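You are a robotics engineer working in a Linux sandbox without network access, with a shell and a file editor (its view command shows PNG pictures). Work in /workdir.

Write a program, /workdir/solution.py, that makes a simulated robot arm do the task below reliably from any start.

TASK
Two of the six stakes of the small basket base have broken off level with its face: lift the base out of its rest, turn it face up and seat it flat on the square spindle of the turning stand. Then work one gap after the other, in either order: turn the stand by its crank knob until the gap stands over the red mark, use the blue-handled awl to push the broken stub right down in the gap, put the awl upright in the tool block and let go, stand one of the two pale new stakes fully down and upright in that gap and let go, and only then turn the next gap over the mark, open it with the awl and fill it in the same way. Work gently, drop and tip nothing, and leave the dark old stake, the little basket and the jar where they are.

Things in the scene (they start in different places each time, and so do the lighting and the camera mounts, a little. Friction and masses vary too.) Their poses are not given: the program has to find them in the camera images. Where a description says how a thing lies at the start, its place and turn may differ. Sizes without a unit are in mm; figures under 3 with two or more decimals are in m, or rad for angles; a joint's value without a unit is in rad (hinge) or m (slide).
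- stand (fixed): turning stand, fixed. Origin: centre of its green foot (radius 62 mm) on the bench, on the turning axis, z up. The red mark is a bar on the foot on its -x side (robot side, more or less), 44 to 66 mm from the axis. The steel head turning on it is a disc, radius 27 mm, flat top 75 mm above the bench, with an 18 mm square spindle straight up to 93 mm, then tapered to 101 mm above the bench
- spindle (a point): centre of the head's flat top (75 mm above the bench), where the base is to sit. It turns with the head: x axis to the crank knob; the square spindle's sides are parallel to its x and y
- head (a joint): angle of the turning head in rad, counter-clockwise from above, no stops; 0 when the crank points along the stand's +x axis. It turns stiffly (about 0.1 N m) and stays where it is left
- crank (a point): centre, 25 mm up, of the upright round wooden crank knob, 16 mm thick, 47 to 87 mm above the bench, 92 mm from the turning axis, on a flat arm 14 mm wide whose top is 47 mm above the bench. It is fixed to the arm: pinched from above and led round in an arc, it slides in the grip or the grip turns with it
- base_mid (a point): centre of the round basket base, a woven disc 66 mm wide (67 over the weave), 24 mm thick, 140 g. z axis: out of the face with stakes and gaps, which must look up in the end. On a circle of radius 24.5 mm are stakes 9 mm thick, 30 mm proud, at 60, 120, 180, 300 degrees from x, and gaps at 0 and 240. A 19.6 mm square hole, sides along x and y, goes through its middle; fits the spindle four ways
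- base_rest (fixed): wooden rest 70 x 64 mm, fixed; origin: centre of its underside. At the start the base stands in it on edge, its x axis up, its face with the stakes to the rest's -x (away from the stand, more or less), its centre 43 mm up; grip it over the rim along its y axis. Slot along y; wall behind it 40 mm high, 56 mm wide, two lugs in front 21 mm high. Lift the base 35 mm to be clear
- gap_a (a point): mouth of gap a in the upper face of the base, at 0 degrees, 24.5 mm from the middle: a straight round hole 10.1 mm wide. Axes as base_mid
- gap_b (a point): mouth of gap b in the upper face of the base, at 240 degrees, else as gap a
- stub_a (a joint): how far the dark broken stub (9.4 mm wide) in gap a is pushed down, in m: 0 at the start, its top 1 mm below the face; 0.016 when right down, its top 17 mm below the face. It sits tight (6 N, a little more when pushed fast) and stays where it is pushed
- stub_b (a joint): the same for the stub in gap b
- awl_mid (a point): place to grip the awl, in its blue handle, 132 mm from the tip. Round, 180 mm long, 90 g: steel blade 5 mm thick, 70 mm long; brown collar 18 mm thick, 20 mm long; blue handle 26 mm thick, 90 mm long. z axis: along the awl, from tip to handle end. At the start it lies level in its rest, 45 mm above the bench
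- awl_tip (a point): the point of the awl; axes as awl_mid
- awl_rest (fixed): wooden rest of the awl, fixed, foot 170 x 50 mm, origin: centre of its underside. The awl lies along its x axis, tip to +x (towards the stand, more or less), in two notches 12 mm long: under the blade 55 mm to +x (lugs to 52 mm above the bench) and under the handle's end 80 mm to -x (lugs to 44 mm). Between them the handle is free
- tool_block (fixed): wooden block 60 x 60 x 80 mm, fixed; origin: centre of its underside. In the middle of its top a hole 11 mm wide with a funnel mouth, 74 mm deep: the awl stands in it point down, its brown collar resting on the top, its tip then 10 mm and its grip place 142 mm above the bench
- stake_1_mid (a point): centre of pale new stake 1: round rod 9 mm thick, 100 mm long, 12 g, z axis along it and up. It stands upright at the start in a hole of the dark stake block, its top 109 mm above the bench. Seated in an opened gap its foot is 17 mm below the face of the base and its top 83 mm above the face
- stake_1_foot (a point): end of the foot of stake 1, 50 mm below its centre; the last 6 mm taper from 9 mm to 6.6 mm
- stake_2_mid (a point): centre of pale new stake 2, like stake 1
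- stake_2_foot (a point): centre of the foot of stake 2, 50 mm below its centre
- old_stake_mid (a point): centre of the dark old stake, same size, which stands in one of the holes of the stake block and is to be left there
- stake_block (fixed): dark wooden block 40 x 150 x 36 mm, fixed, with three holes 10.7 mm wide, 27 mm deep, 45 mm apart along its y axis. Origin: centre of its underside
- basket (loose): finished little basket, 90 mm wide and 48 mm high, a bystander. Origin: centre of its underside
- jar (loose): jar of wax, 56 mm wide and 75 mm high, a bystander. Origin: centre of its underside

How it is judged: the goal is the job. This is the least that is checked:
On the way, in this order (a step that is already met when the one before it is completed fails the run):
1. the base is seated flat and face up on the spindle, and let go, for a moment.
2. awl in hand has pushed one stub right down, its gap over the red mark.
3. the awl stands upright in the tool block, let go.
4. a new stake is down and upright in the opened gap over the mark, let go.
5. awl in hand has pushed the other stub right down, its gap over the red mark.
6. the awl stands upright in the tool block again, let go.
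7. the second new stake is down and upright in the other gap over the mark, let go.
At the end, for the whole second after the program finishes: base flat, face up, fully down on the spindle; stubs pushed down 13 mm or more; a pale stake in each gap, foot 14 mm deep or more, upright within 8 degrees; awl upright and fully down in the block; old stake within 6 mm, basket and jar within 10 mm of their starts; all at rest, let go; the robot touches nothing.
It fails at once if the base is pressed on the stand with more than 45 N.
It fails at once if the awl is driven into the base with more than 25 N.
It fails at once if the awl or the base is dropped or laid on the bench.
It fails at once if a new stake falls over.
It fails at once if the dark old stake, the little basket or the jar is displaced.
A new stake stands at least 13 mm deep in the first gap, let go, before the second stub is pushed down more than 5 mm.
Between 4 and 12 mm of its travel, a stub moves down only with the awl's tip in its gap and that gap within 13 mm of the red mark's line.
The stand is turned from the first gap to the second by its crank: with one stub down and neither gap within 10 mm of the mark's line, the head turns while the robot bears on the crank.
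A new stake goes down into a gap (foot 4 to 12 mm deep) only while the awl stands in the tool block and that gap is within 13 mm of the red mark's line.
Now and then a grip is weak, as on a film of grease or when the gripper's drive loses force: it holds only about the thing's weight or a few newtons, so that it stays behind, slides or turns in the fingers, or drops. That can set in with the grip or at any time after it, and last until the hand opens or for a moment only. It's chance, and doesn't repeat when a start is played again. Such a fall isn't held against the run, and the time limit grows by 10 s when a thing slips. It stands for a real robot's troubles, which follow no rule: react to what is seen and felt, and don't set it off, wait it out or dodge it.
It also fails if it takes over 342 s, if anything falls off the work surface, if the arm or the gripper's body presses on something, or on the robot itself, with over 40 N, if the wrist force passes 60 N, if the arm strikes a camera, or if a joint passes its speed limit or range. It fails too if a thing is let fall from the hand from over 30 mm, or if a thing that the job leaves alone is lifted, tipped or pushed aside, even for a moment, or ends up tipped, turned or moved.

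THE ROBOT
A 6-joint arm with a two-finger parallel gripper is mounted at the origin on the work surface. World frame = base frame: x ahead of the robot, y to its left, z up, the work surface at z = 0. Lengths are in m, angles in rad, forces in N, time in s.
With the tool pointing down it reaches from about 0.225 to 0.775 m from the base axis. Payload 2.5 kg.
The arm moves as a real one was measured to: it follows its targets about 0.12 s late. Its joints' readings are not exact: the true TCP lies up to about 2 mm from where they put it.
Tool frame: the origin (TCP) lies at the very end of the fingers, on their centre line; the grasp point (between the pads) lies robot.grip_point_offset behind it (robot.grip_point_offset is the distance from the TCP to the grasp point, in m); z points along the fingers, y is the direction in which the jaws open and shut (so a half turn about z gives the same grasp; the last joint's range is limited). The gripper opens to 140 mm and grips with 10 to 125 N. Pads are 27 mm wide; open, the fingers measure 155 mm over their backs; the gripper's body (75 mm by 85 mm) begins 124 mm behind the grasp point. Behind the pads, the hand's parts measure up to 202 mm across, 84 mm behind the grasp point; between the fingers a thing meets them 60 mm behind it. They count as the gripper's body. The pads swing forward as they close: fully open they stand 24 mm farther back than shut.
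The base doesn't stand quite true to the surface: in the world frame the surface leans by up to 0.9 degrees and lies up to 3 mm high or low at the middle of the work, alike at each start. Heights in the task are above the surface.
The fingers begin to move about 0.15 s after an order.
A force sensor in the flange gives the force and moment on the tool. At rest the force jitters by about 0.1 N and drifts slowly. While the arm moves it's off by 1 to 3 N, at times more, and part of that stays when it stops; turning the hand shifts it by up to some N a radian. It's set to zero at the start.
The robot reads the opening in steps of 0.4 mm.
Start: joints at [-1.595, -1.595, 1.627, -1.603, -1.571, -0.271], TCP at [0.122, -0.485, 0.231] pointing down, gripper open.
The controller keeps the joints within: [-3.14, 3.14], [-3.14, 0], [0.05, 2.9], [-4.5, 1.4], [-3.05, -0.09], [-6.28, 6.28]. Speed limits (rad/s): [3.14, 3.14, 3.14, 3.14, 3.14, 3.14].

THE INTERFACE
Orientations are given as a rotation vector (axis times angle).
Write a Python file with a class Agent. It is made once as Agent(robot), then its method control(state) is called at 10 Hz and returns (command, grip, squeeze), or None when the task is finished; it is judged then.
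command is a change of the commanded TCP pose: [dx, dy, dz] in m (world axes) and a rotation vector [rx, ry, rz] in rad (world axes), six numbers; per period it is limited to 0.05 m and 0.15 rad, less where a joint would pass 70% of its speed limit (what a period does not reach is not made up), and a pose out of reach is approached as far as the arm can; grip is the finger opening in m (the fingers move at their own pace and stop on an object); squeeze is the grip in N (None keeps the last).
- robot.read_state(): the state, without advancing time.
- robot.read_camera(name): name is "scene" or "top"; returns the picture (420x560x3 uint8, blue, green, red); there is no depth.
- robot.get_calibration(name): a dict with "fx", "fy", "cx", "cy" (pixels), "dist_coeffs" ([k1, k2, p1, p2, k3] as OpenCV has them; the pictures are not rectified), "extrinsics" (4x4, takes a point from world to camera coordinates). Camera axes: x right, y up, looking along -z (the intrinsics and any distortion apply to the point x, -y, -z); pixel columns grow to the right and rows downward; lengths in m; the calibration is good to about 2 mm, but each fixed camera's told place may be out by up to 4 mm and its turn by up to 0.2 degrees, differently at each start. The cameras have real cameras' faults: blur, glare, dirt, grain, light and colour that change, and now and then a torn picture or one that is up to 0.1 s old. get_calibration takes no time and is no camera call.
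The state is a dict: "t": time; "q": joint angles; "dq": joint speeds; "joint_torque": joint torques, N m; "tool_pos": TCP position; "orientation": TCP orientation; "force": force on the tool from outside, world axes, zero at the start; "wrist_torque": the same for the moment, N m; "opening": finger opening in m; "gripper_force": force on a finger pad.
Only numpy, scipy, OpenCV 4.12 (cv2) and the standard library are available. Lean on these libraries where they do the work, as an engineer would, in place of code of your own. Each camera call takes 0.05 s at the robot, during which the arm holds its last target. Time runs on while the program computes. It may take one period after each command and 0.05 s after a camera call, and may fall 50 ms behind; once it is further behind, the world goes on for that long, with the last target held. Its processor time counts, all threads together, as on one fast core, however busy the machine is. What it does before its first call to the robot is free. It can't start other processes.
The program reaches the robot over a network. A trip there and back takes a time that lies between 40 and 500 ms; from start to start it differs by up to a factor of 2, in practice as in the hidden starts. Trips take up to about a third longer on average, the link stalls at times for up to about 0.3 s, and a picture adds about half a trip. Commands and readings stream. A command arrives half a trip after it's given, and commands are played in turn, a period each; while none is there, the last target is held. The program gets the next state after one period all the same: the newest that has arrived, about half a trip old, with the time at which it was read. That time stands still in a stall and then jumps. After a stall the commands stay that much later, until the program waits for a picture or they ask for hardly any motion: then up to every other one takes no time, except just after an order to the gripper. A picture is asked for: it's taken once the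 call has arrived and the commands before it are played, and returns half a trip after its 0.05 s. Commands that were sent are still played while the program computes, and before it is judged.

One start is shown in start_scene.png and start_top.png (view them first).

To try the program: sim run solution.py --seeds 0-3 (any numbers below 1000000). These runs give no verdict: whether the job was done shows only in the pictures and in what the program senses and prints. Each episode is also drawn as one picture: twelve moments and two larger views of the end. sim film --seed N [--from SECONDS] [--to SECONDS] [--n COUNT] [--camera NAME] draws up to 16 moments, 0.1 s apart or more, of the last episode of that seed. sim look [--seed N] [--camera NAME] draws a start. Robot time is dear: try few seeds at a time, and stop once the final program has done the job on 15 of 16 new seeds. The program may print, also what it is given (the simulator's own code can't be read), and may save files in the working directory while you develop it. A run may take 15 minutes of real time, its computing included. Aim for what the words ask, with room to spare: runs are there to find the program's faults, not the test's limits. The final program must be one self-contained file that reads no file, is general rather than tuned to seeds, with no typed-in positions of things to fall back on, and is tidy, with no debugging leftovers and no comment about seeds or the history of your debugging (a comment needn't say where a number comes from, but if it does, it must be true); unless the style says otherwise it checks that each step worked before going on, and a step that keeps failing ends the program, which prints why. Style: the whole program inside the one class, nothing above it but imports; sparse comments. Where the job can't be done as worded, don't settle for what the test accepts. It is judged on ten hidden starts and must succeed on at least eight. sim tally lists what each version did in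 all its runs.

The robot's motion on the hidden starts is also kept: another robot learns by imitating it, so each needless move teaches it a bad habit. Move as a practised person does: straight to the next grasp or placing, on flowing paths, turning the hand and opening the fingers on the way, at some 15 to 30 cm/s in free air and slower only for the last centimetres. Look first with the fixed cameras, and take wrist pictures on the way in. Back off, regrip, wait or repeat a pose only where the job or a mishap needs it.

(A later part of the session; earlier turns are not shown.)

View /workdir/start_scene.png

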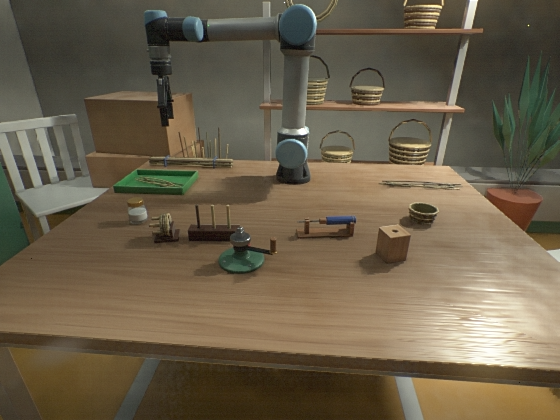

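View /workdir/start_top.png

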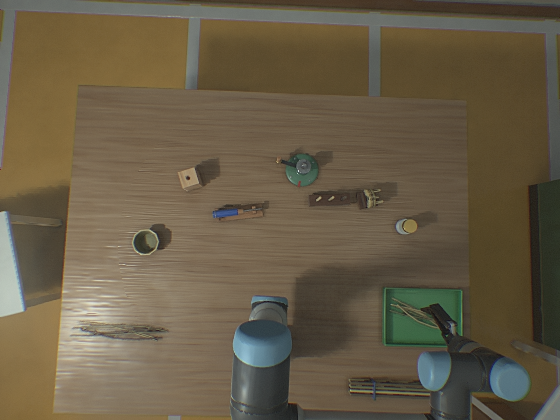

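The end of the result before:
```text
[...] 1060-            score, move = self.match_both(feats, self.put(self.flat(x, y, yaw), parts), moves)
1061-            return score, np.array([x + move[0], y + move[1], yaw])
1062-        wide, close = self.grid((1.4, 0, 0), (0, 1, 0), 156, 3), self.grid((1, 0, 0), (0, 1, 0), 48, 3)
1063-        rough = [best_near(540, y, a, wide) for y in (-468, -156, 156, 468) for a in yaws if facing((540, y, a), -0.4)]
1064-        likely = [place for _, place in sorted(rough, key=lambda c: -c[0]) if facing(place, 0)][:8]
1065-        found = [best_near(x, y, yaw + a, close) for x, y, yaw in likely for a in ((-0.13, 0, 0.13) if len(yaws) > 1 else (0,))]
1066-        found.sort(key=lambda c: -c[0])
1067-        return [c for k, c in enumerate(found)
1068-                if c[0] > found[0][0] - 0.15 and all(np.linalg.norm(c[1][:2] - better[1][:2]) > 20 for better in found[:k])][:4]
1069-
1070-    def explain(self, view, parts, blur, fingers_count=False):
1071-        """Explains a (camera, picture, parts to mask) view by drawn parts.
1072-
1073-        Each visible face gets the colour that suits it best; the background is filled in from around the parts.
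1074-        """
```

```bash
cd /workdir && export OMP_NUM_THREADS=1; python - <<'E'
s=open('solution.py').read()
def rep(a,b):
    global s
    assert s.count(a)==1,(a,s.count(a)); s=s.replace(a,b)
def cut(a,b,new=''):
    global s
    i=s.index(a); j=s.index(b,i); s=s[:i]+new+s[j:]
cut('        tries = [(0, 0)] +','        if not bears:\n            height = yield from self.check_depth','''        tries = [(2.2, a) for a in (180, 0, 120, 300, 60, 240)] + [(4.2, a) for a in range(0, 360, 36)]
        while True:
            height, bears = yield from self.lower(over, zones, 2, 6, self.STUB_DOWN + 3, self.FACE - 2.5)
            if abs(height - self.FACE) > 3 or not tries:
                break
            radius, angle = tries.pop(0)
            aside = self.polar(radius, np.radians(angle))
            yield from self.follow([self.goal + np.r_[1.5 * self.UP, 0, 0], over(height + 2)], 20)
''')
rep("        if k:\n            self.correct_arm","        if aside.any():\n            self.correct_arm")
rep('''            options = [(heading, a) for a in np.radians([60, 45, 38, 30, 22, 15, 0, -20]) if 0.7 < np.pi / 2 - slope - a < 1.35]
''','''            tilts = np.radians([60, 45, 38, 30, 22, 15, 0, -20])
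            options = [(heading, a) for a in tilts if 0.7 < np.pi / 2 - slope - a < 1.35]
''')
cut('        def merit(q):\n            return self.merit(q, opening','            raise self.Failure(f"there is no room','''        def room(q):
            return self.merit(q, opening, (name, "rest", "awl_rest"))
        best = max((grasp(*option) for option in options),
                   key=lambda q: room(q) - 4 * abs(abs(q[4]) - np.pi / 4) - abs(q[3] - self.goal[3]))
        if room(best) < -3:
''')
rep('''                floor = next((z for (z, v), (_, slower) in zip(zones, zones[1:]) if ordered > z + 1e-6 and slower < v), zones[-1][0])
''','''                brakes = [z for (z, v), (_, after) in zip(zones, zones[1:]) if ordered > z + 1e-6 and after < v]
                floor = max(brakes, default=zones[-1][0])
''')
rep('''        lift = np.arctan2(joint[2] - 162.5, joint @ ahead) + np.arccos(min(1, (425 ** 2 + stretch ** 2 - 392.2 ** 2) / (850 * stretch)))
''','''        bend = np.arccos(min(1, (425 ** 2 + stretch ** 2 - 392.2 ** 2) / (850 * stretch)))
        lift = np.arctan2(joint[2] - 162.5, joint @ ahead) + bend
''')
cut('        links = [(shoulder + 138','        return angles, stretch','''        links = [(shoulder + 138 * left, elbow + 138 * left, 70), (elbow, joint - 133 * left, 60),
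                 (joint - 190 * left, joint, 55), (joint - 60 * link, wrist, 55),
                 (wrist - 60 * along, q[:3] - 125 * along, 52), (q[:3] - 125 * along, q[:3], 30)]
''')
rep('''            sums = cv2.remap(cv2.matchTemplate(votes, outline, cv2.TM_CCORR), np.float32(shifts + (x, y) - window[:2]), None, cv2.INTER_LINEAR)
''','''            corners = np.float32(shifts + (x, y) - window[:2])
            sums = cv2.remap(cv2.matchTemplate(votes, outline, cv2.TM_CCORR), corners, None, cv2.INTER_LINEAR)
''')
rep('''            _, score, _, (j, i) = cv2.minMaxLoc(sums - outline.sum() * (0.0028 * np.linalg.norm(slides, axis=2) + 0.1 * abs(turn)))
''','''            penalty = outline.sum() * (0.0028 * np.linalg.norm(slides, axis=2) + 0.1 * abs(turn))
            _, score, _, (j, i) = cv2.minMaxLoc(sums - penalty)
''')
rep('''        blue, green, red = np.log((np.maximum(patch - haze, 0) + 12) / (self.bench_colour(pic) - haze + 12)).transpose(2, 0, 1)
''','''        ratios = (np.maximum(patch - haze, 0) + 12) / (self.bench_colour(pic) - haze + 12)
        blue, green, red = np.log(ratios).transpose(2, 0, 1)
''')
cut('        if name == "awl":\n            homes','        for holder, poses in homes','''        if name == "awl":
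            laid = self.things["awl_rest"] @ self.awl_in_rest()
            homes = dict(awl_rest=[laid @ self.pose(d * self.UP) for d in range(-18, 19, 6)],
                         block=[self.things["block"] @ self.pose(10 * self.UP)])
        else:
            on_edge = self.things["rest"] @ self.base_in_rest()
            homes = dict(rest=[on_edge @ self.flat(0, y, -y / 33) for y in range(-12, 13, 4)],
                         stand=[self.things["stand"] @ self.flat(0, 0, self.crank + k * np.pi / 2, 87) for k in range(4)])
''')
rep('''        guesses = [(*self.search(feats, self.put(T, self.parts(name)), np.radians(np.arange(0, 360, step)))[0], T) for T, step in postures]
''','''        guesses = [(*self.search(feats, self.put(T, self.parts(name)), np.radians(np.arange(0, 360, step)))[0], T)
                   for T, step in postures]
''')
rep('''            T = max(T, T @ self.pose(270 * self.UP, (np.pi, 0, 0)), key=lambda pose: self.explained(views, self.put(pose, blade)))
''','''            end_for_end = T @ self.pose(270 * self.UP, (np.pi, 0, 0))
            T = max(T, end_for_end, key=lambda pose: self.explained(views, self.put(pose, blade)))
''')
rep('''if names is None or name in names for p in self.put(T, self.parts(name))]''','''if names is None or name in names
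                for p in self.put(T, self.parts(name))]''')
rep('''warp, (560, 420), flags=cv2.INTER_CUBIC, borderMode=cv2.BORDER_REPLICATE)''','''warp, self.FRAME[2:],
                                                   flags=cv2.INTER_CUBIC, borderMode=cv2.BORDER_REPLICATE)''')
rep('''        return cv2.matchTemplate(patch, template, cv2.TM_CCORR) / np.sqrt(own * (energy + 0.25 * own)), np.array([x0 - x, y0 - y], float)
''','''        scores = cv2.matchTemplate(patch, template, cv2.TM_CCORR) / np.sqrt(own * (energy + 0.25 * own))
        return scores, np.array([x0 - x, y0 - y], float)
''')
cut('        found = [best_near(x, y, yaw + a','    def explain(self','''        turns = (-0.13, 0, 0.13) if len(yaws) > 1 else (0,)
        found = sorted((best_near(x, y, yaw + a, close) for x, y, yaw in likely for a in turns), key=lambda c: -c[0])
        return [(score, place) for k, (score, place) in enumerate(found) if score > found[0][0] - 0.15
                and all(np.linalg.norm(place[:2] - better[:2]) > 20 for _, better in found[:k])][:4]

''')
rep('''drawn = [cv2.resize(cv2.LUT(picture, e.palette), e.window[2:], interpolation=cv2.INTER_AREA) for picture in labels]''','''drawn = [cv2.resize(cv2.LUT(p, e.palette), e.window[2:], interpolation=cv2.INTER_AREA) for p in labels]''')
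rep('''        return paint, np.vstack([np.c_[at + r * ring, np.full(n, h)] for r, h in zip(np.broadcast_to(radius, 2), z)] + [order])
''','''        ends = [np.c_[at + r * ring, np.full(n, h)] for r, h in zip(np.broadcast_to(radius, 2), z)]
        return paint, np.vstack(ends + [order])
''')
rep('''self.polar(24.5, a)[:2]) for a in np.radians([60, 120, 180, 300])]''','''self.polar(24.5, a)[:2])
                      for a in np.radians([60, 120, 180, 300])]''')
rep('''n=24), box("square",''','''n=24),
                          box("square",''')
cut('            block=[box("block"','            rack=[box','''            block=[box("block", (-30, 30), (-30, 30), (0, 80), (0, 0, 0)),
                   box("lid", (-30, 30), (-30, 30), (80, 80), (0, 0, 1)), rod("hole", 7.2, (80, 80), (0, 0, 2))],
''')
rep('''(0, 0, 0)), box("wall",''','''(0, 0, 0)),
                  box("wall",''')
rep('''(0, 0, 1)), rod("inside",''','''(0, 0, 1)),
                    rod("inside",''')
rep('''(0, 0, 4)), rod("steel",''','''(0, 0, 4)),
                 rod("steel",''')
rep('''(-44, 0, 0)), self.box("lug",''','''(-44, 0, 0)),
                self.box("lug",''')
rep('''(0, y / 100, 2), (0, y)) for i''','''(0, y / 100, 2), (0, y))
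                for i''')
cut('        return [self.box(paint + side','    def rack_holes','''        return [self.box(paint + side, (-12.9, 12.9), sorted((k * h, k * (h + thick))), (end - z[0], end - z[1]),
                         (0, k * (h + 4), -z[1] / 30))
                for k, side in ((1, "_a"), (-1, "_b"))
                for paint, thick, z in (("pad", 7.5, (33, 0)), ("back", 10, (65, 33)))]

''')
open('solution.py','w').write(s)
E
python -m pyflakes solution.py; awk 'length>125{print FILENAME":"FNR": "$0}' solution.py; for m in $(grep -oP '(?<=    def )\w+' solution.py | sort -u); do [ $(grep -c "\b$m\b" solution.py) -lt 2 ] && echo unused $m; done; grep -n "#" solution.py; wc -l solution.py
cat > dev/chk.py <<'E'
import pickle,glob,numpy as np,sys
sys.path.insert(0,'.');sys.path.insert(0,'dev')
from solution import Agent
from off import Fake
from multiprocessing import Pool
G=pickle.load(open('dev/gt0.pkl','rb'))
def one(f):
    a=Agent(Fake(pickle.load(open(f,'rb')))); r=a.survey()
    return r or max(np.linalg.norm(a.things[k][:3,3]-T[:3,3]) for k,T in G[f]['things'].items())
with Pool(4) as p: print(np.round(p.map(one,sorted(G)[::3]),2))
E
python dev/chk.py; python dev/dry.py s0_ t31 u53; sed -i 's/a.note=lambda k,\*x:N.__setitem__(k,x)/a.note=lambda k,*x:N.__setitem__(k,x)/' dev/slip.py; python dev/ly.py 65137 53.1 stake_1; python dev/hold.py 217 | cut -c1-90| tail -4
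```

```text
unused __init__
unused control
24:    # Calibration of the cell: bench height and slopes in the robot's frame, turn and scale of
25:    # the cameras' view against the arm's, colour fringes of the lenses (blue, red).
38:    # Colours as log ratios to the bench: brightness, blue against red, green against both.
95:    # ---------------------------------------------------------------- the job
320:    # ---------------------------------------------------------------- mishaps
353:    # ---------------------------------------------------------------- gripping
495:    # ---------------------------------------------------------------- motion
615:    # ---------------------------------------------------------------- room and reach
689:    # ---------------------------------------------------------------- seeing
1161:    # ---------------------------------------------------------------- drawing
1210:    # A part is (paint, corners); its last corner only sets the order of drawing, far to near.
1296:    # ---------------------------------------------------------------- geometry
1329 solution.py
[0. 0. 0. 0. 0. 0. 0. 0. 0. 0. 0. 0. 0. 0. 0. 0. 0. 0. 0. 0. 0. 0. 0. 0.]
t31 471  {'turn1': '8 block0 @287'}
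u53 471 (np.float64(801.7763373659628), 21, '', [572.1, -418.9, 115.8, 1.6, -0.7]) {}
[-1.59 -1.74  0.4  -3.39 -2.46 -2.56] [ 0.81 -0.51  2.48 -0.88 -0.8   2.5 ] periods 469.6666666666667 turn 7.928746619103549
[[   0.     -0.79   -0.61  508.22]
 [  -0.     -0.61    0.79 -123.28]
 [  -1.     -0.     -0.      4.66]
 [   0.      0.      0.      1.  ]] 2.978081226348877
217 61.1 awl base [500.6  72.5  87. ] -> [502.   71.2  88. ] []
217 61.1 awl awl None -> None []
217 75.7 None base [500.6  72.5  87. ] -> [500.5  72.2  87.5] []
217 75.7 None awl [675.7 198.6  10. ] -> [675.7 198.6  10. ] []
```

```bash
cd /workdir && sim run solution.py --seeds 100-103; cat > dev/ends.py <<'E'
import cv2,sys,glob,os,numpy as np
t=[]
for s in sys.argv[1:]:
    f=max(glob.glob('pics/film_*_%s.png'%s),key=os.path.getmtime); im=cv2.imread(f)
    c=cv2.resize(im[675+150:675+340,660:1140],None,fx=2,fy=2,interpolation=cv2.INTER_CUBIC); cv2.putText(c,s,(5,370),0,.8,(0,255,255),2); t.append(c)
while len(t)%2: t.append(0*c)
cv2.imwrite('pics/a.png',np.vstack([np.hstack(t[i:i+2]) for i in range(0,len(t),2)]))
E
python dev/ends.py 100 101 102 103
```

View /workdir/pics/a.png

```text
seed 100: ran (97.25 s, 5.4 s of it while the program computed)
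  peaks (forces smoothed over 0.04 s; joint_speed as a share of its limit): {'wrist_N': 15.27, 'joint_speed': 0.5}
seed 101: ran (86.74 s, 5.1 s of it while the program computed)
  peaks (forces smoothed over 0.04 s; joint_speed as a share of its limit): {'wrist_N': 12.07, 'joint_speed': 0.52}
seed 102: ran (87.05 s, 4.98 s of it while the program computed)
  peaks (forces smoothed over 0.04 s; joint_speed as a share of its limit): {'wrist_N': 9.75, 'joint_speed': 0.47}
seed 103: ran (87.81 s, 5.3 s of it while the program computed)
  peaks (forces smoothed over 0.04 s; joint_speed as a share of its limit): {'wrist_N': 9.96, 'joint_speed': 0.38}
seed 100 drawn, picture: /workdir/pics/film_104_100.png
seed 101 drawn, picture: /workdir/pics/film_104_101.png
seed 102 drawn, picture: /workdir/pics/film_104_102.png
seed 103 drawn, picture: /workdir/pics/film_104_103.png
4 run
```

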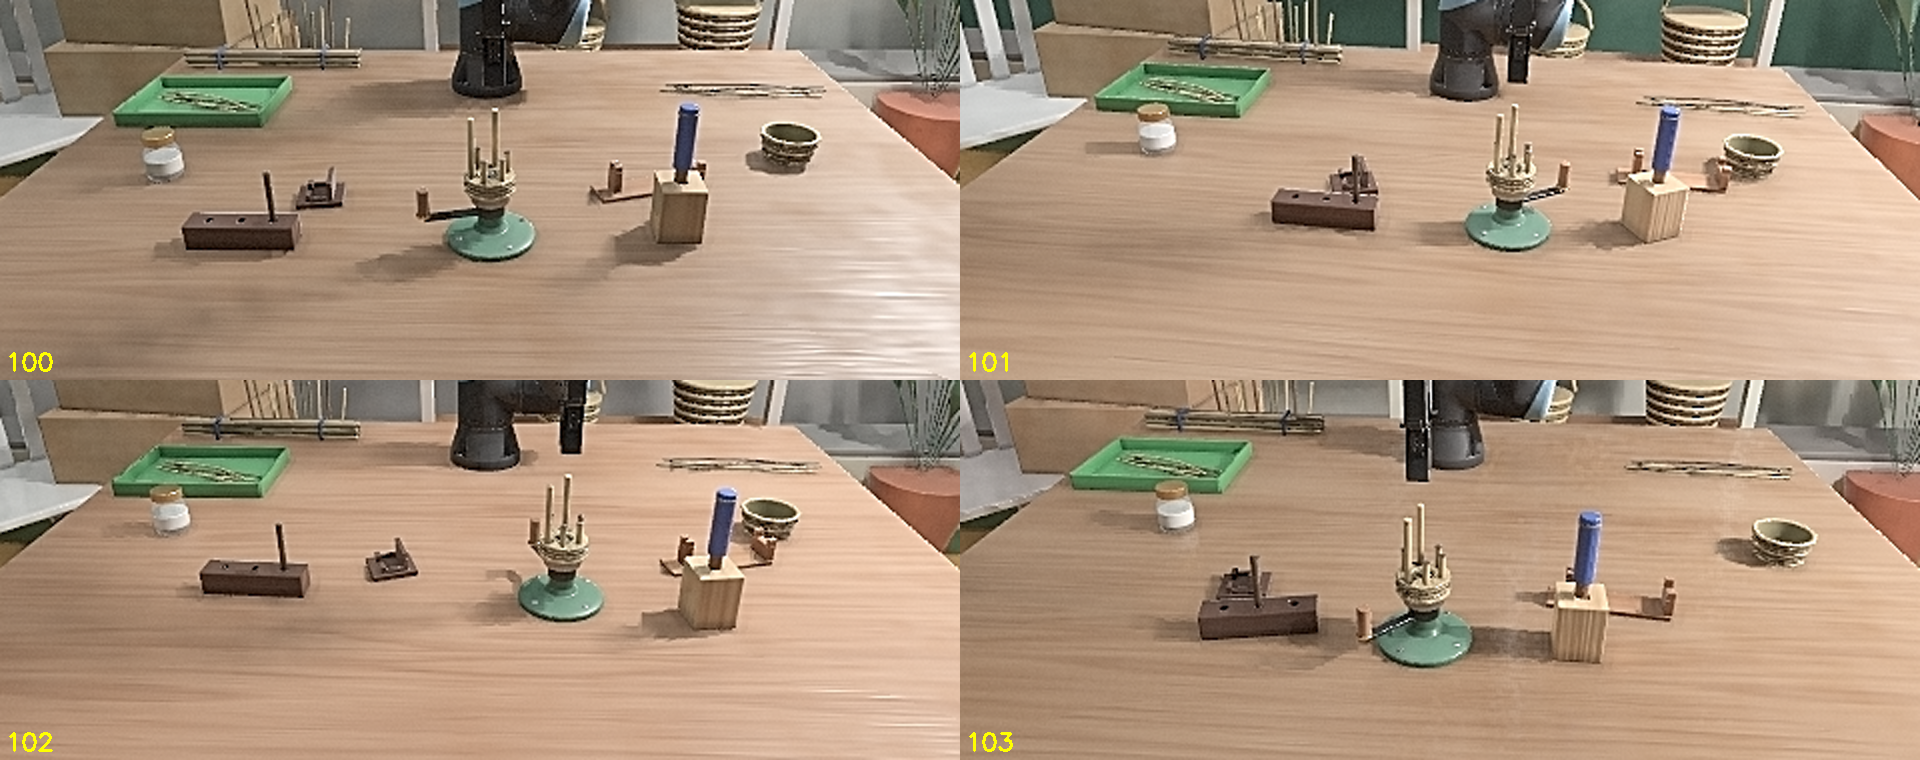

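```bash
cd /workdir && sim run solution.py --seeds 104-107; python dev/ends.py 104 105 106 107
```

View /workdir/pics/a.png

```text
seed 104: ran (87.83 s, 5.33 s of it while the program computed)
  peaks (forces smoothed over 0.04 s; joint_speed as a share of its limit): {'wrist_N': 10.41, 'joint_speed': 0.55}
seed 105: ran (89.94 s, 5.82 s of it while the program computed)
  peaks (forces smoothed over 0.04 s; joint_speed as a share of its limit): {'wrist_N': 9.89, 'joint_speed': 0.56}
seed 106: ran (92.08 s, 5.27 s of it while the program computed)
  peaks (forces smoothed over 0.04 s; joint_speed as a share of its limit): {'wrist_N': 9.56, 'joint_speed': 0.48}
seed 107: ran (91.57 s, 5.22 s of it while the program computed)
  peaks (forces smoothed over 0.04 s; joint_speed as a share of its limit): {'wrist_N': 10.4, 'joint_speed': 0.35}
seed 104 drawn, picture: /workdir/pics/film_108_104.png
seed 105 drawn, picture: /workdir/pics/film_108_105.png
seed 106 drawn, picture: /workdir/pics/film_108_106.png
seed 107 drawn, picture: /workdir/pics/film_108_107.png
4 run
```

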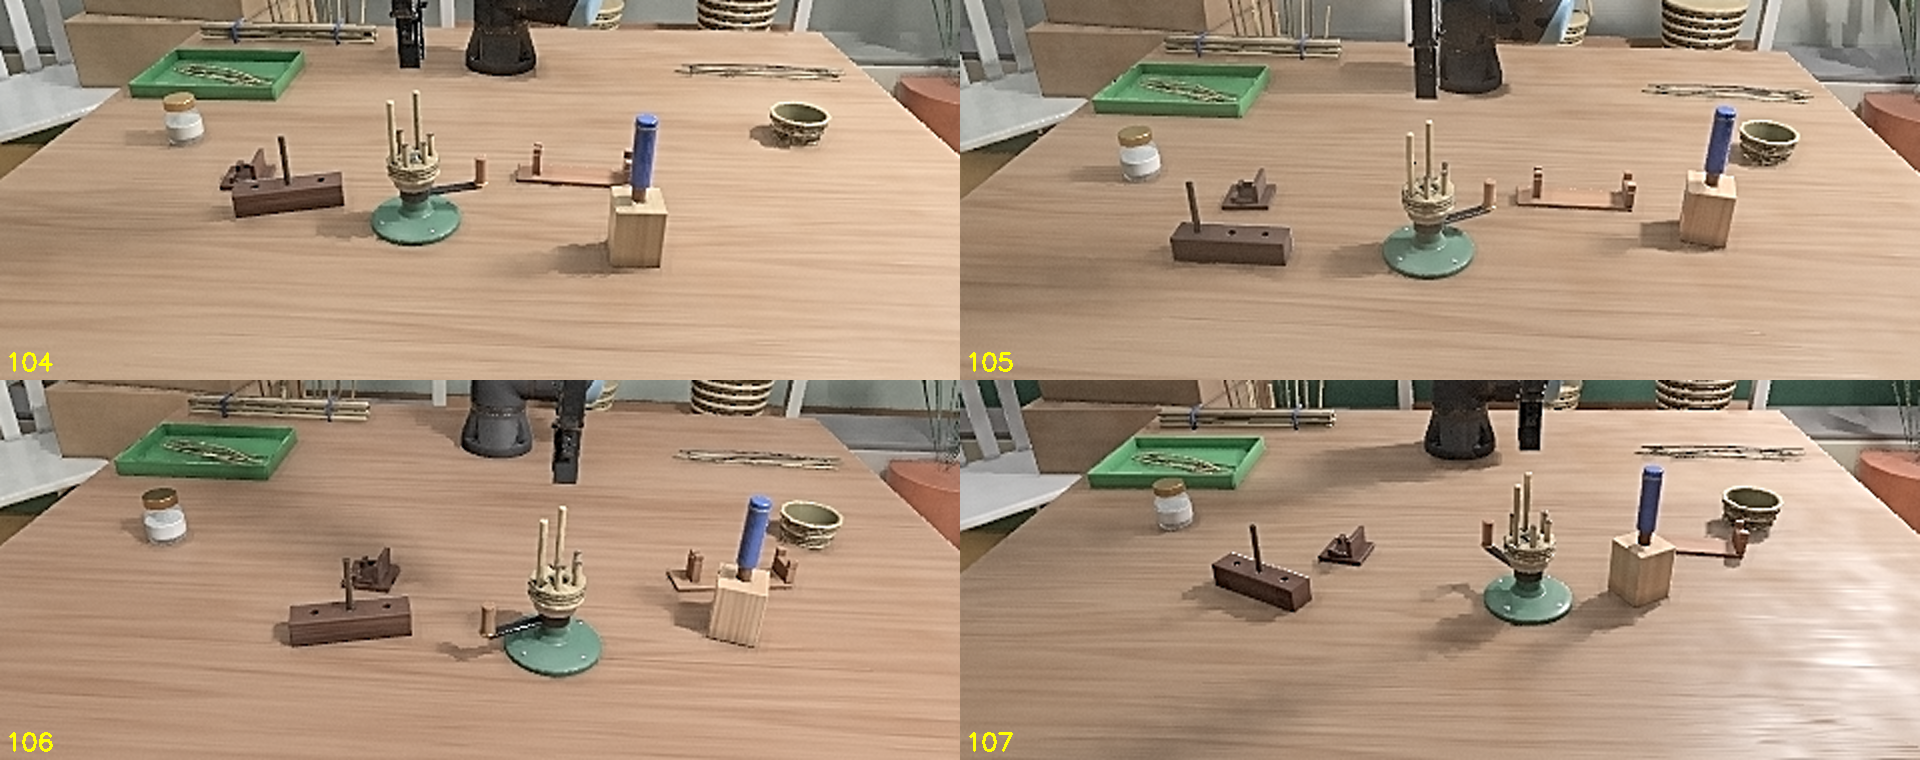

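```bash
cd /workdir && sim run solution.py --seeds 108-111; python dev/ends.py 108 109 110 111
```

View /workdir/pics/a.png

```text
seed 108: ran (98.32 s, 5.82 s of it while the program computed)
  peaks (forces smoothed over 0.04 s; joint_speed as a share of its limit): {'wrist_N': 12.51, 'joint_speed': 0.4}
  printed:
    Mishap: the grip is weak
    Mishap: the awl slipped out of the fingers
    Mishap: the grip is weak
seed 109: ran (87.76 s, 5.35 s of it while the program computed)
  peaks (forces smoothed over 0.04 s; joint_speed as a share of its limit): {'wrist_N': 10.13, 'joint_speed': 0.47}
  printed:
    Mishap: the grip is weak
seed 110: ran (88.81 s, 5.64 s of it while the program computed)
  peaks (forces smoothed over 0.04 s; joint_speed as a share of its limit): {'wrist_N': 11.0, 'joint_speed': 0.4}
seed 111: ran (89.84 s, 5.34 s of it while the program computed)
  peaks (forces smoothed over 0.04 s; joint_speed as a share of its limit): {'wrist_N': 10.61, 'joint_speed': 0.52}
seed 108 drawn, picture: /workdir/pics/film_112_108.png
seed 109 drawn, picture: /workdir/pics/film_112_109.png
seed 110 drawn, picture: /workdir/pics/film_112_110.png
seed 111 drawn, picture: /workdir/pics/film_112_111.png
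4 run
```

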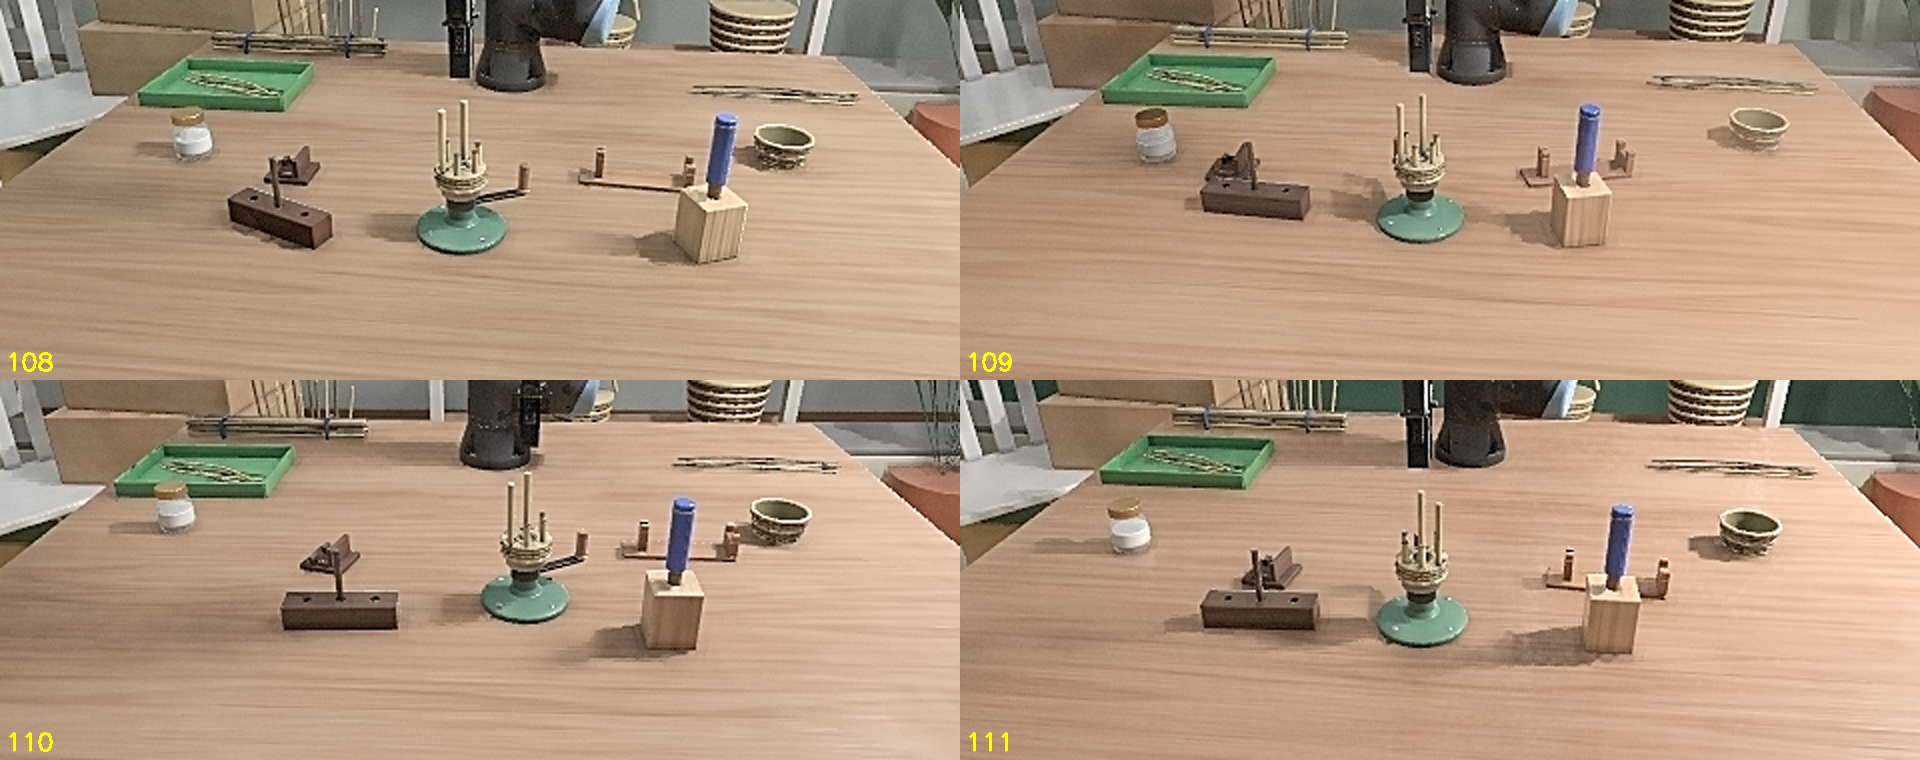

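```bash
cd /workdir && sim run solution.py --seeds 112-115; python dev/ends.py 112 113 114 115
```

View /workdir/pics/film_112_108.png

```text
seed 112: ran (91.64 s, 5.14 s of it while the program computed)
  peaks (forces smoothed over 0.04 s; joint_speed as a share of its limit): {'wrist_N': 14.8, 'joint_speed': 0.48}
seed 113: ran (92.5 s, 5.03 s of it while the program computed)
  peaks (forces smoothed over 0.04 s; joint_speed as a share of its limit): {'wrist_N': 12.39, 'joint_speed': 0.33}
  printed:
    Mishap: the grip is weak
    Stopped: the stake_2 no longer stands where it was put
seed 114: ran (88.34 s, 5.21 s of it while the program computed)
  peaks (forces smoothed over 0.04 s; joint_speed as a share of its limit): {'wrist_N': 13.87, 'joint_speed': 0.48}
seed 115: ran (101.26 s, 5.22 s of it while the program computed)
  peaks (forces smoothed over 0.04 s; joint_speed as a share of its limit): {'wrist_N': 11.74, 'joint_speed': 0.39}
seed 112 drawn, picture: /workdir/pics/film_116_112.png
seed 113 drawn, picture: /workdir/pics/film_116_113.png
seed 114 drawn, picture: /workdir/pics/film_116_114.png
seed 115 drawn, picture: /workdir/pics/film_116_115.png
4 run
```

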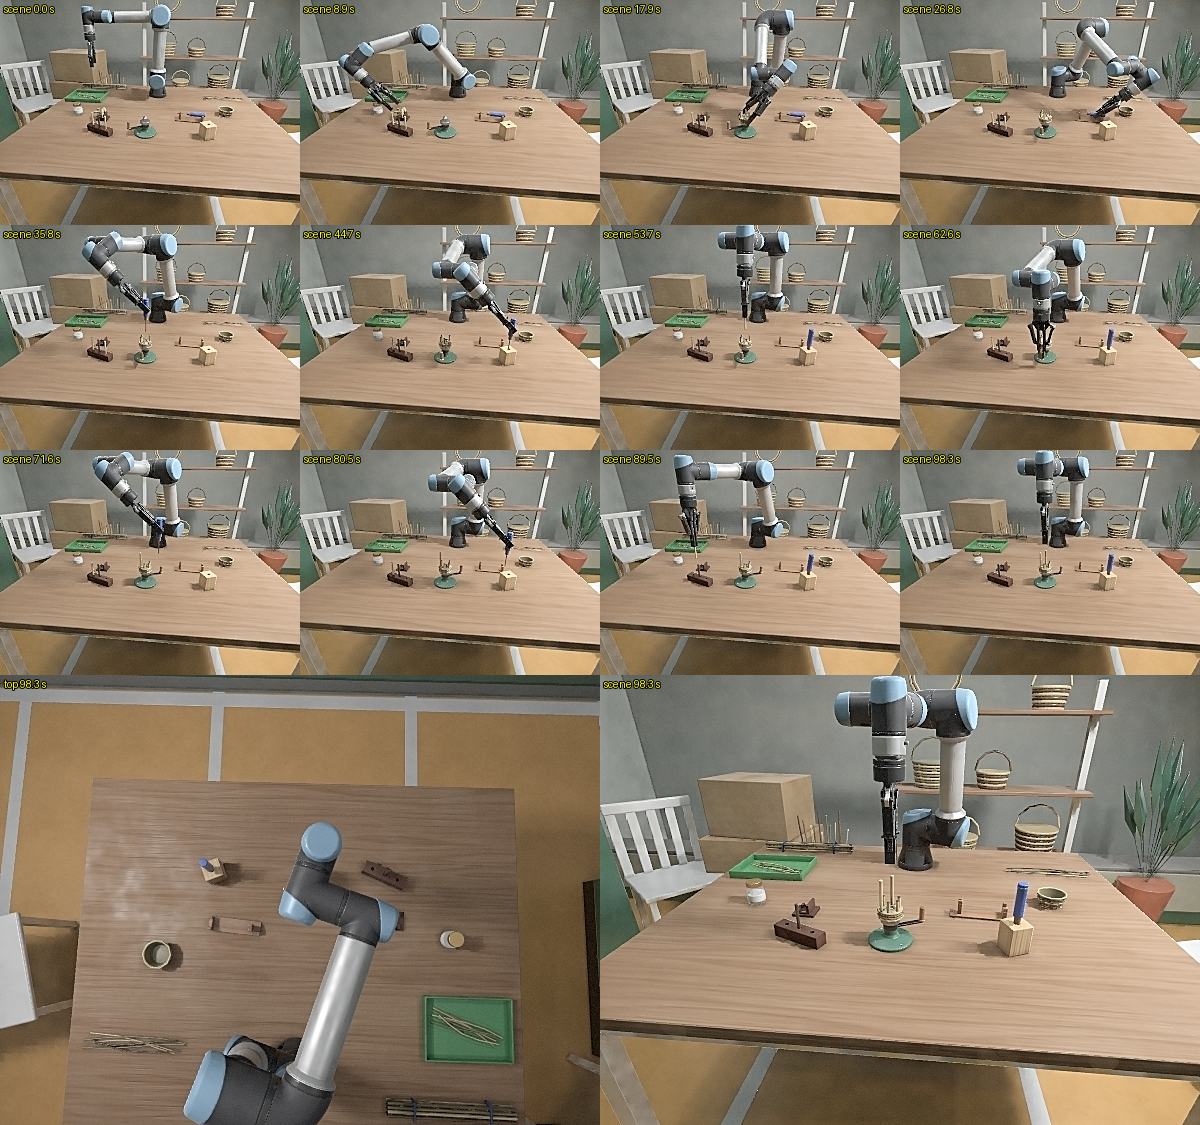

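View /workdir/pics/a.png

```bash
cd /workdir && sim film --seed 113 --from 80 --to 92.5 --n 16; sim film --seed 108 --from 26 --to 34 --n 16
```

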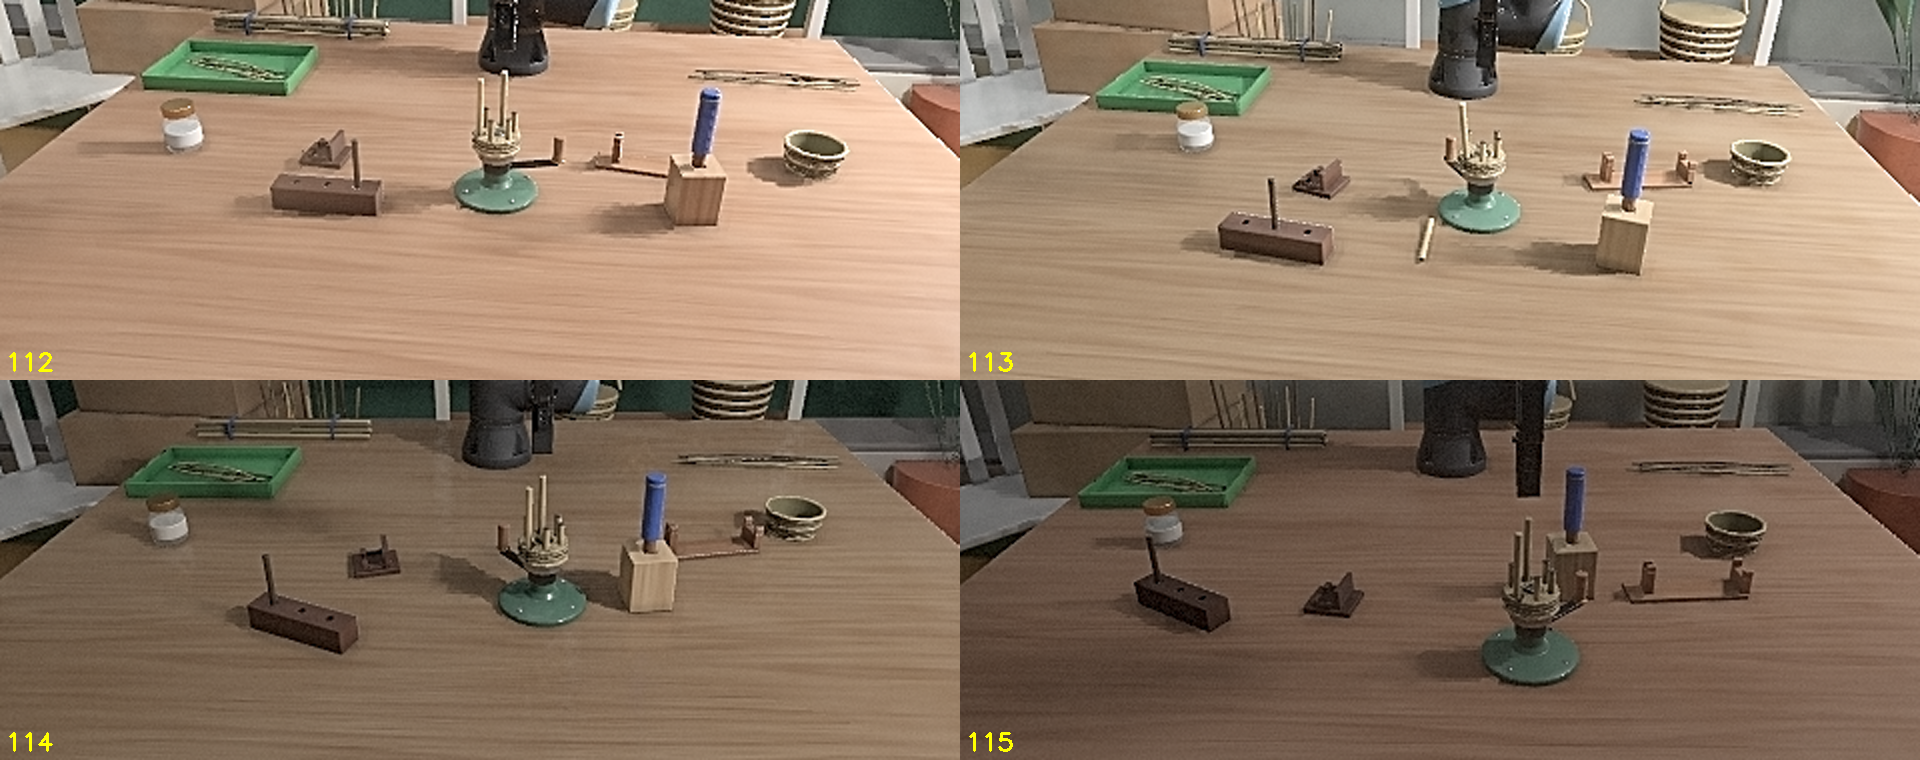

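```text
picture: /workdir/pics/part_3_113.png
picture: /workdir/pics/part_4_108.png
```

View /workdir/pics/part_3_113.png

View /workdir/pics/part_4_108.png

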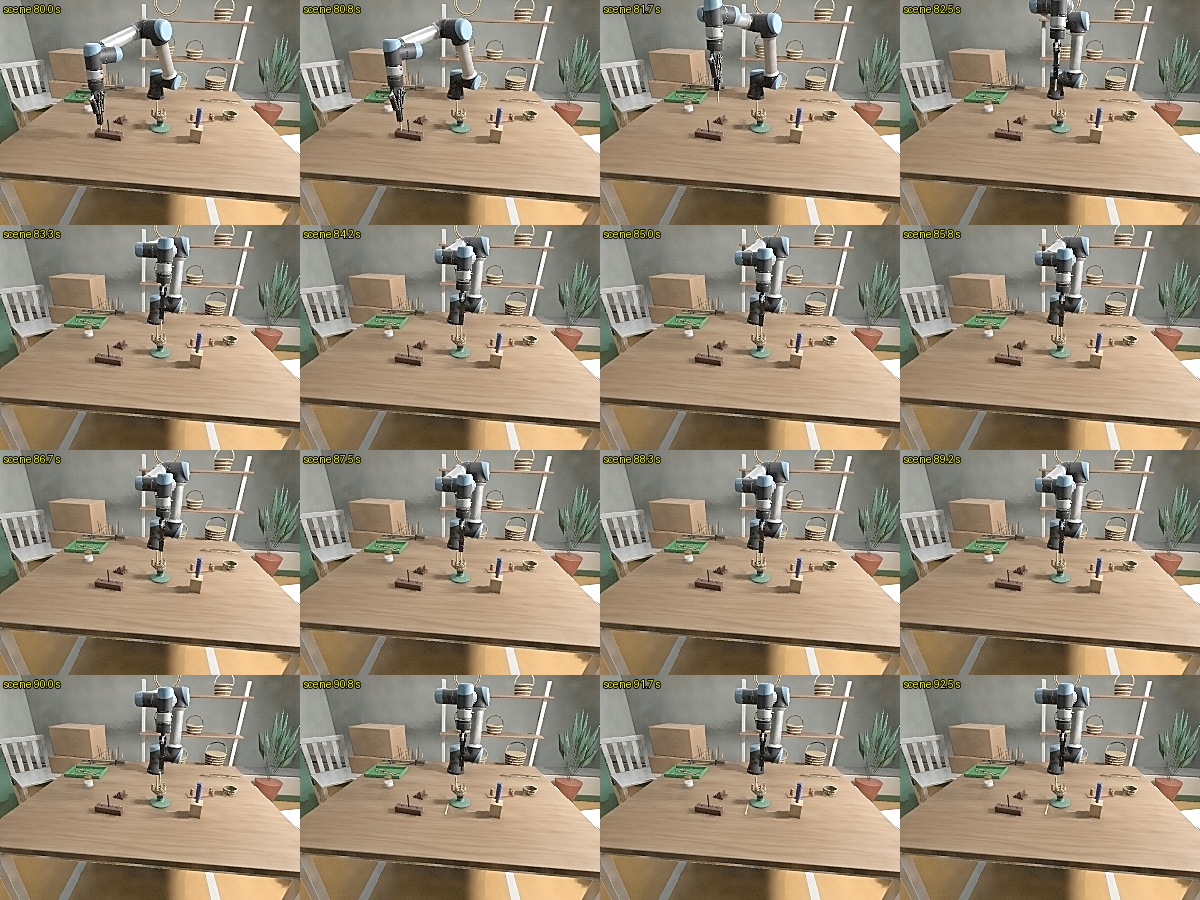

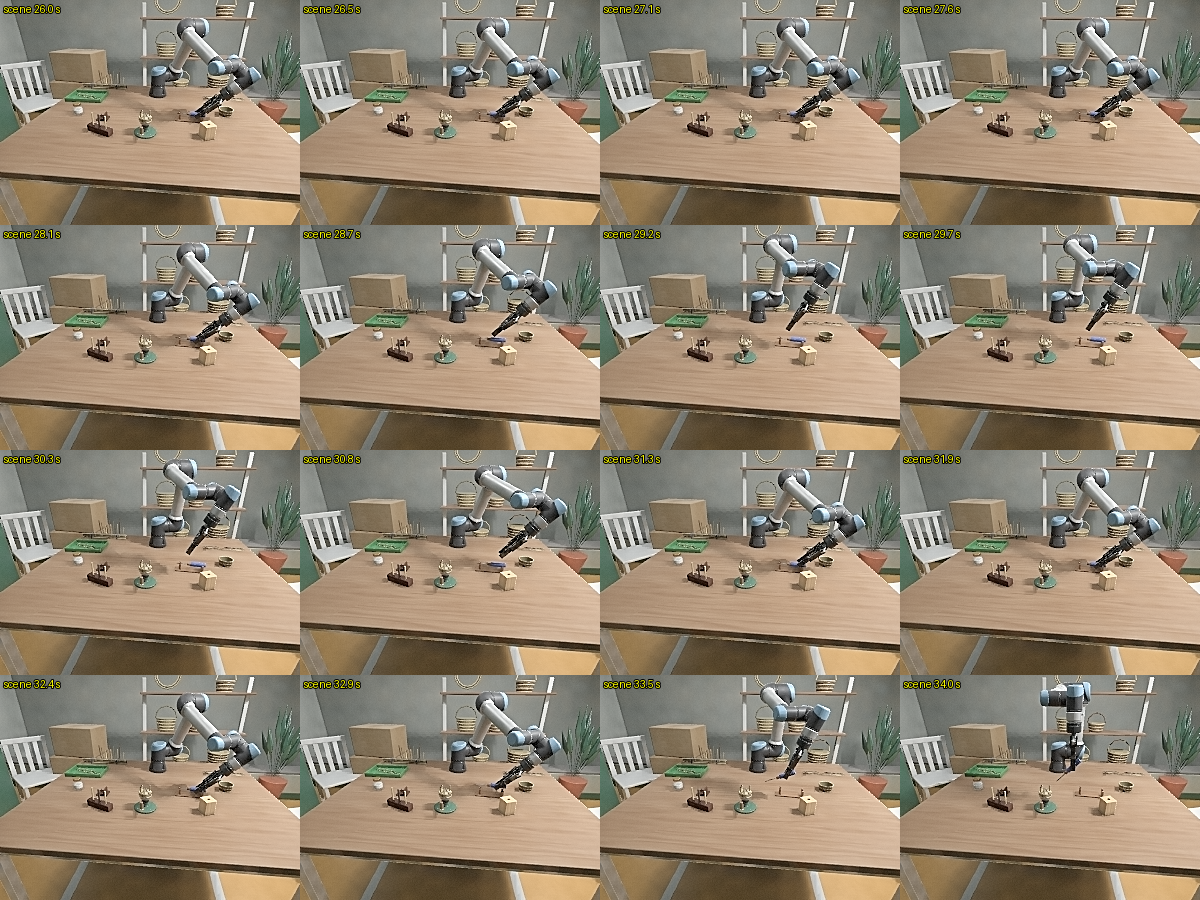

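```bash
cd /workdir && for r in "83.4 85.4" "85.9 87.9" "88.4 90.0"; do set -- $r; sim film --seed 113 --from $1 --to $2 --n 4; done; python - <<'E'
import cv2,glob,os,numpy as np
F=sorted(glob.glob('pics/part_*_113.png'),key=os.path.getmtime)[-3:]; rows=[]
for f in F:
    im=cv2.imread(f); print(im.shape); H,W=im.shape[:2]
    nc=2 if H>W/2 else 4; w=W//nc; h=w*3//4
    for k in range(4):
        t=im[k//nc*h:(k//nc+1)*h,k%nc*w:(k%nc+1)*w]
        rows.append(cv2.resize(t[int(.30*h):int(.58*h),int(.47*w):int(.60*w)],(300,485),interpolation=cv2.INTER_CUBIC))
cv2.imwrite('pics/a.png',np.vstack([np.hstack(rows[:6]),np.hstack(rows[6:])]))
E
```

View /workdir/pics/a.png

```text
picture: /workdir/pics/part_5_113.png
picture: /workdir/pics/part_6_113.png
picture: /workdir/pics/part_7_113.png
(900, 1200, 3)
(900, 1200, 3)
(900, 1200, 3)
```

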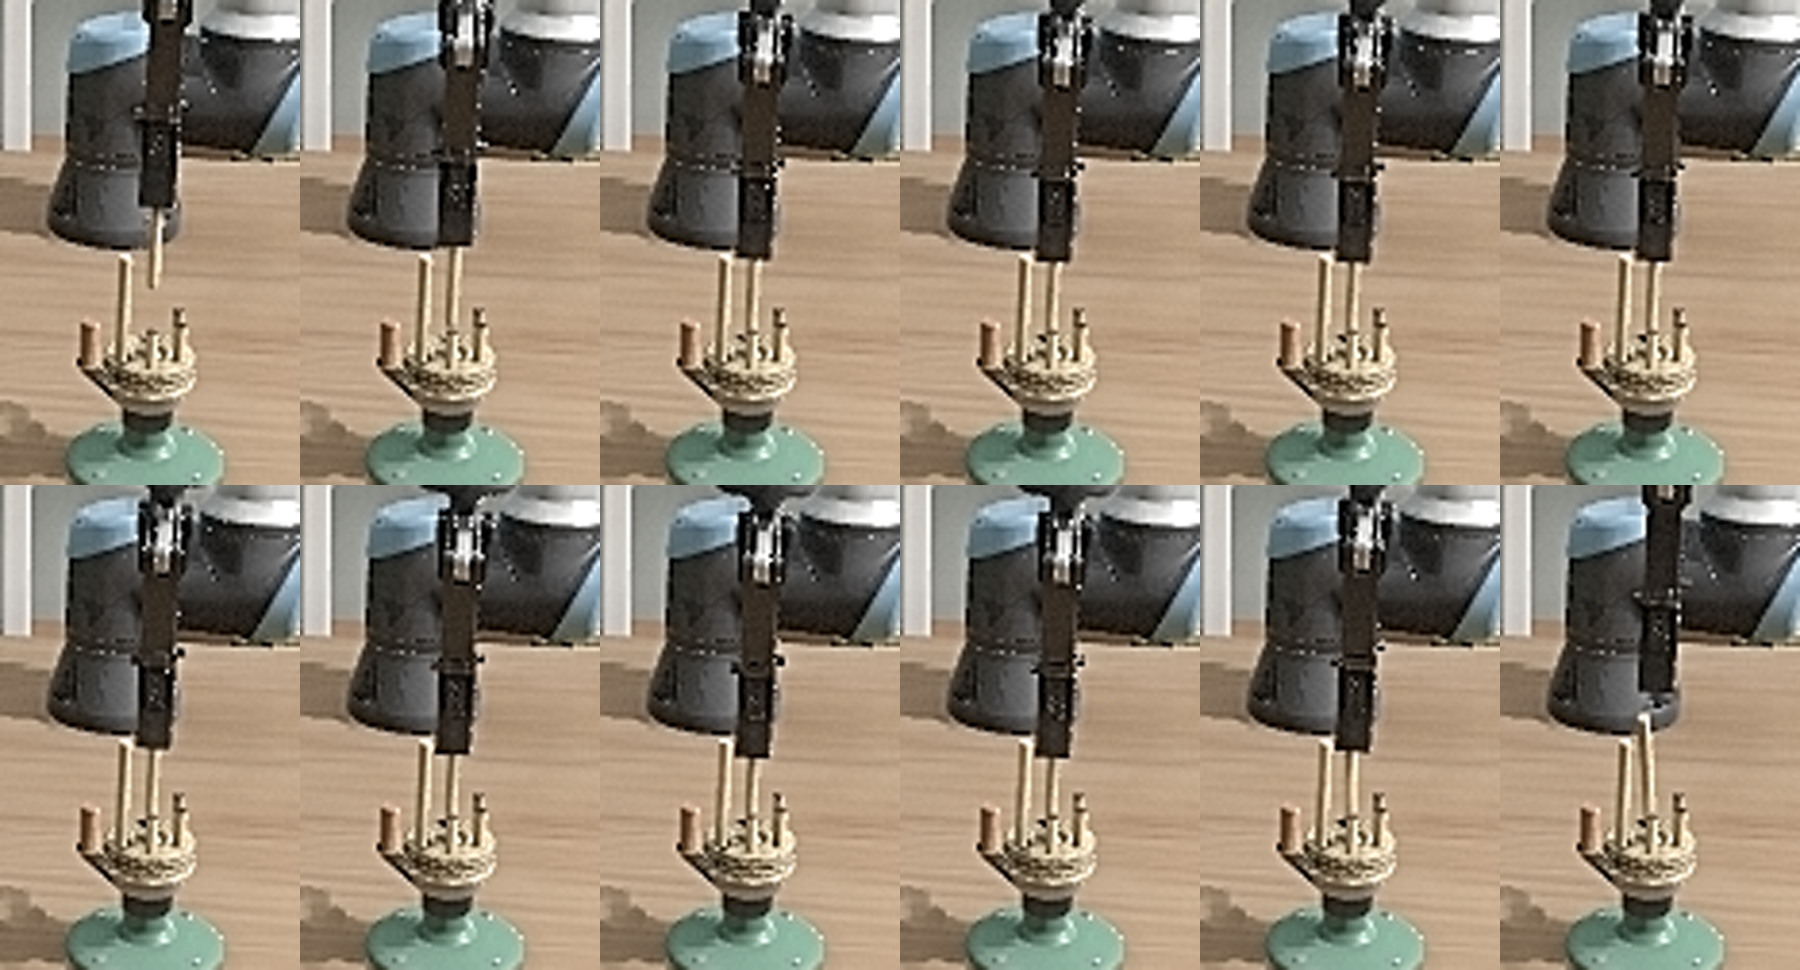

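```bash
cd /workdir && sim tally | tail -40; ls -l solution.py; python -m pyflakes solution.py; head -11 solution.py; grep -nE "print\(|open\(|seed|dbg|note\(" solution.py
```

```text
versions 1-3: 15 runs
version 4, dev/run2.py: 4 runs, on seeds 20-23; peak wrist force 2 N, highest fall 0 mm, largest shift of a thing to be left alone 0 mm
version 5, dev/run.py: 3 runs, on seeds 2-4; peak wrist force 11 N, highest fall 0 mm, largest shift of a thing to be left alone 0 mm
version 6, dev/run.py: 4 runs, on seeds 2-5; peak wrist force 32 N, highest fall 0 mm, largest shift of a thing to be left alone 0 mm
version 7, dev/run.py: 4 runs, on seeds 3-6; peak wrist force 14 N, highest fall 0 mm, largest shift of a thing to be left alone 0 mm
version 8, dev/run.py: 1 runs, on seeds 7; peak wrist force 7 N, highest fall 191 mm, largest shift of a thing to be left alone 0 mm
version 9, dev/run.py: 1 runs, on seeds 7; peak wrist force 13 N, highest fall 84 mm, largest shift of a thing to be left alone 0 mm
version 10, dev/run.py: 2 runs, on seeds 8-9; peak wrist force 12 N, highest fall 70 mm, largest shift of a thing to be left alone 0 mm
version 11, dev/grab.py: 30 runs, on seeds 30-59; peak wrist force 0 N, highest fall 0 mm, largest shift of a thing to be left alone 0 mm
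version 12, dev/grab.py: 30 runs, on seeds 60-89; peak wrist force 0 N, highest fall 0 mm, largest shift of a thing to be left alone 0 mm
version 13, dev/run.py: 3 runs, on seeds 49,52,67; peak wrist force 29 N, highest fall 0 mm, largest shift of a thing to be left alone 0 mm
version 14, dev/run.py: 3 runs, on seeds 55,67,71; peak wrist force 12 N, highest fall 0 mm, largest shift of a thing to be left alone 0 mm
version 15, solution.py as it stands: 16 runs, on seeds 100-115; peak wrist force 15 N, highest fall 170 mm, largest shift of a thing to be left alone 0 mm
-rw-r--r-- 1 agent agent 71906 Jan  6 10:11 solution.py
from itertools import product
from types import SimpleNamespace

import cv2
import numpy as np
from scipy.optimize import least_squares
from scipy.spatial.transform import Rotation


class Agent:
    """Seats the basket base on the stand and replaces its two broken stakes.
87:            print("Stopped:", why)
108:                print("Mishap:", why)
429:            print("Mishap: the grip is weak")
```

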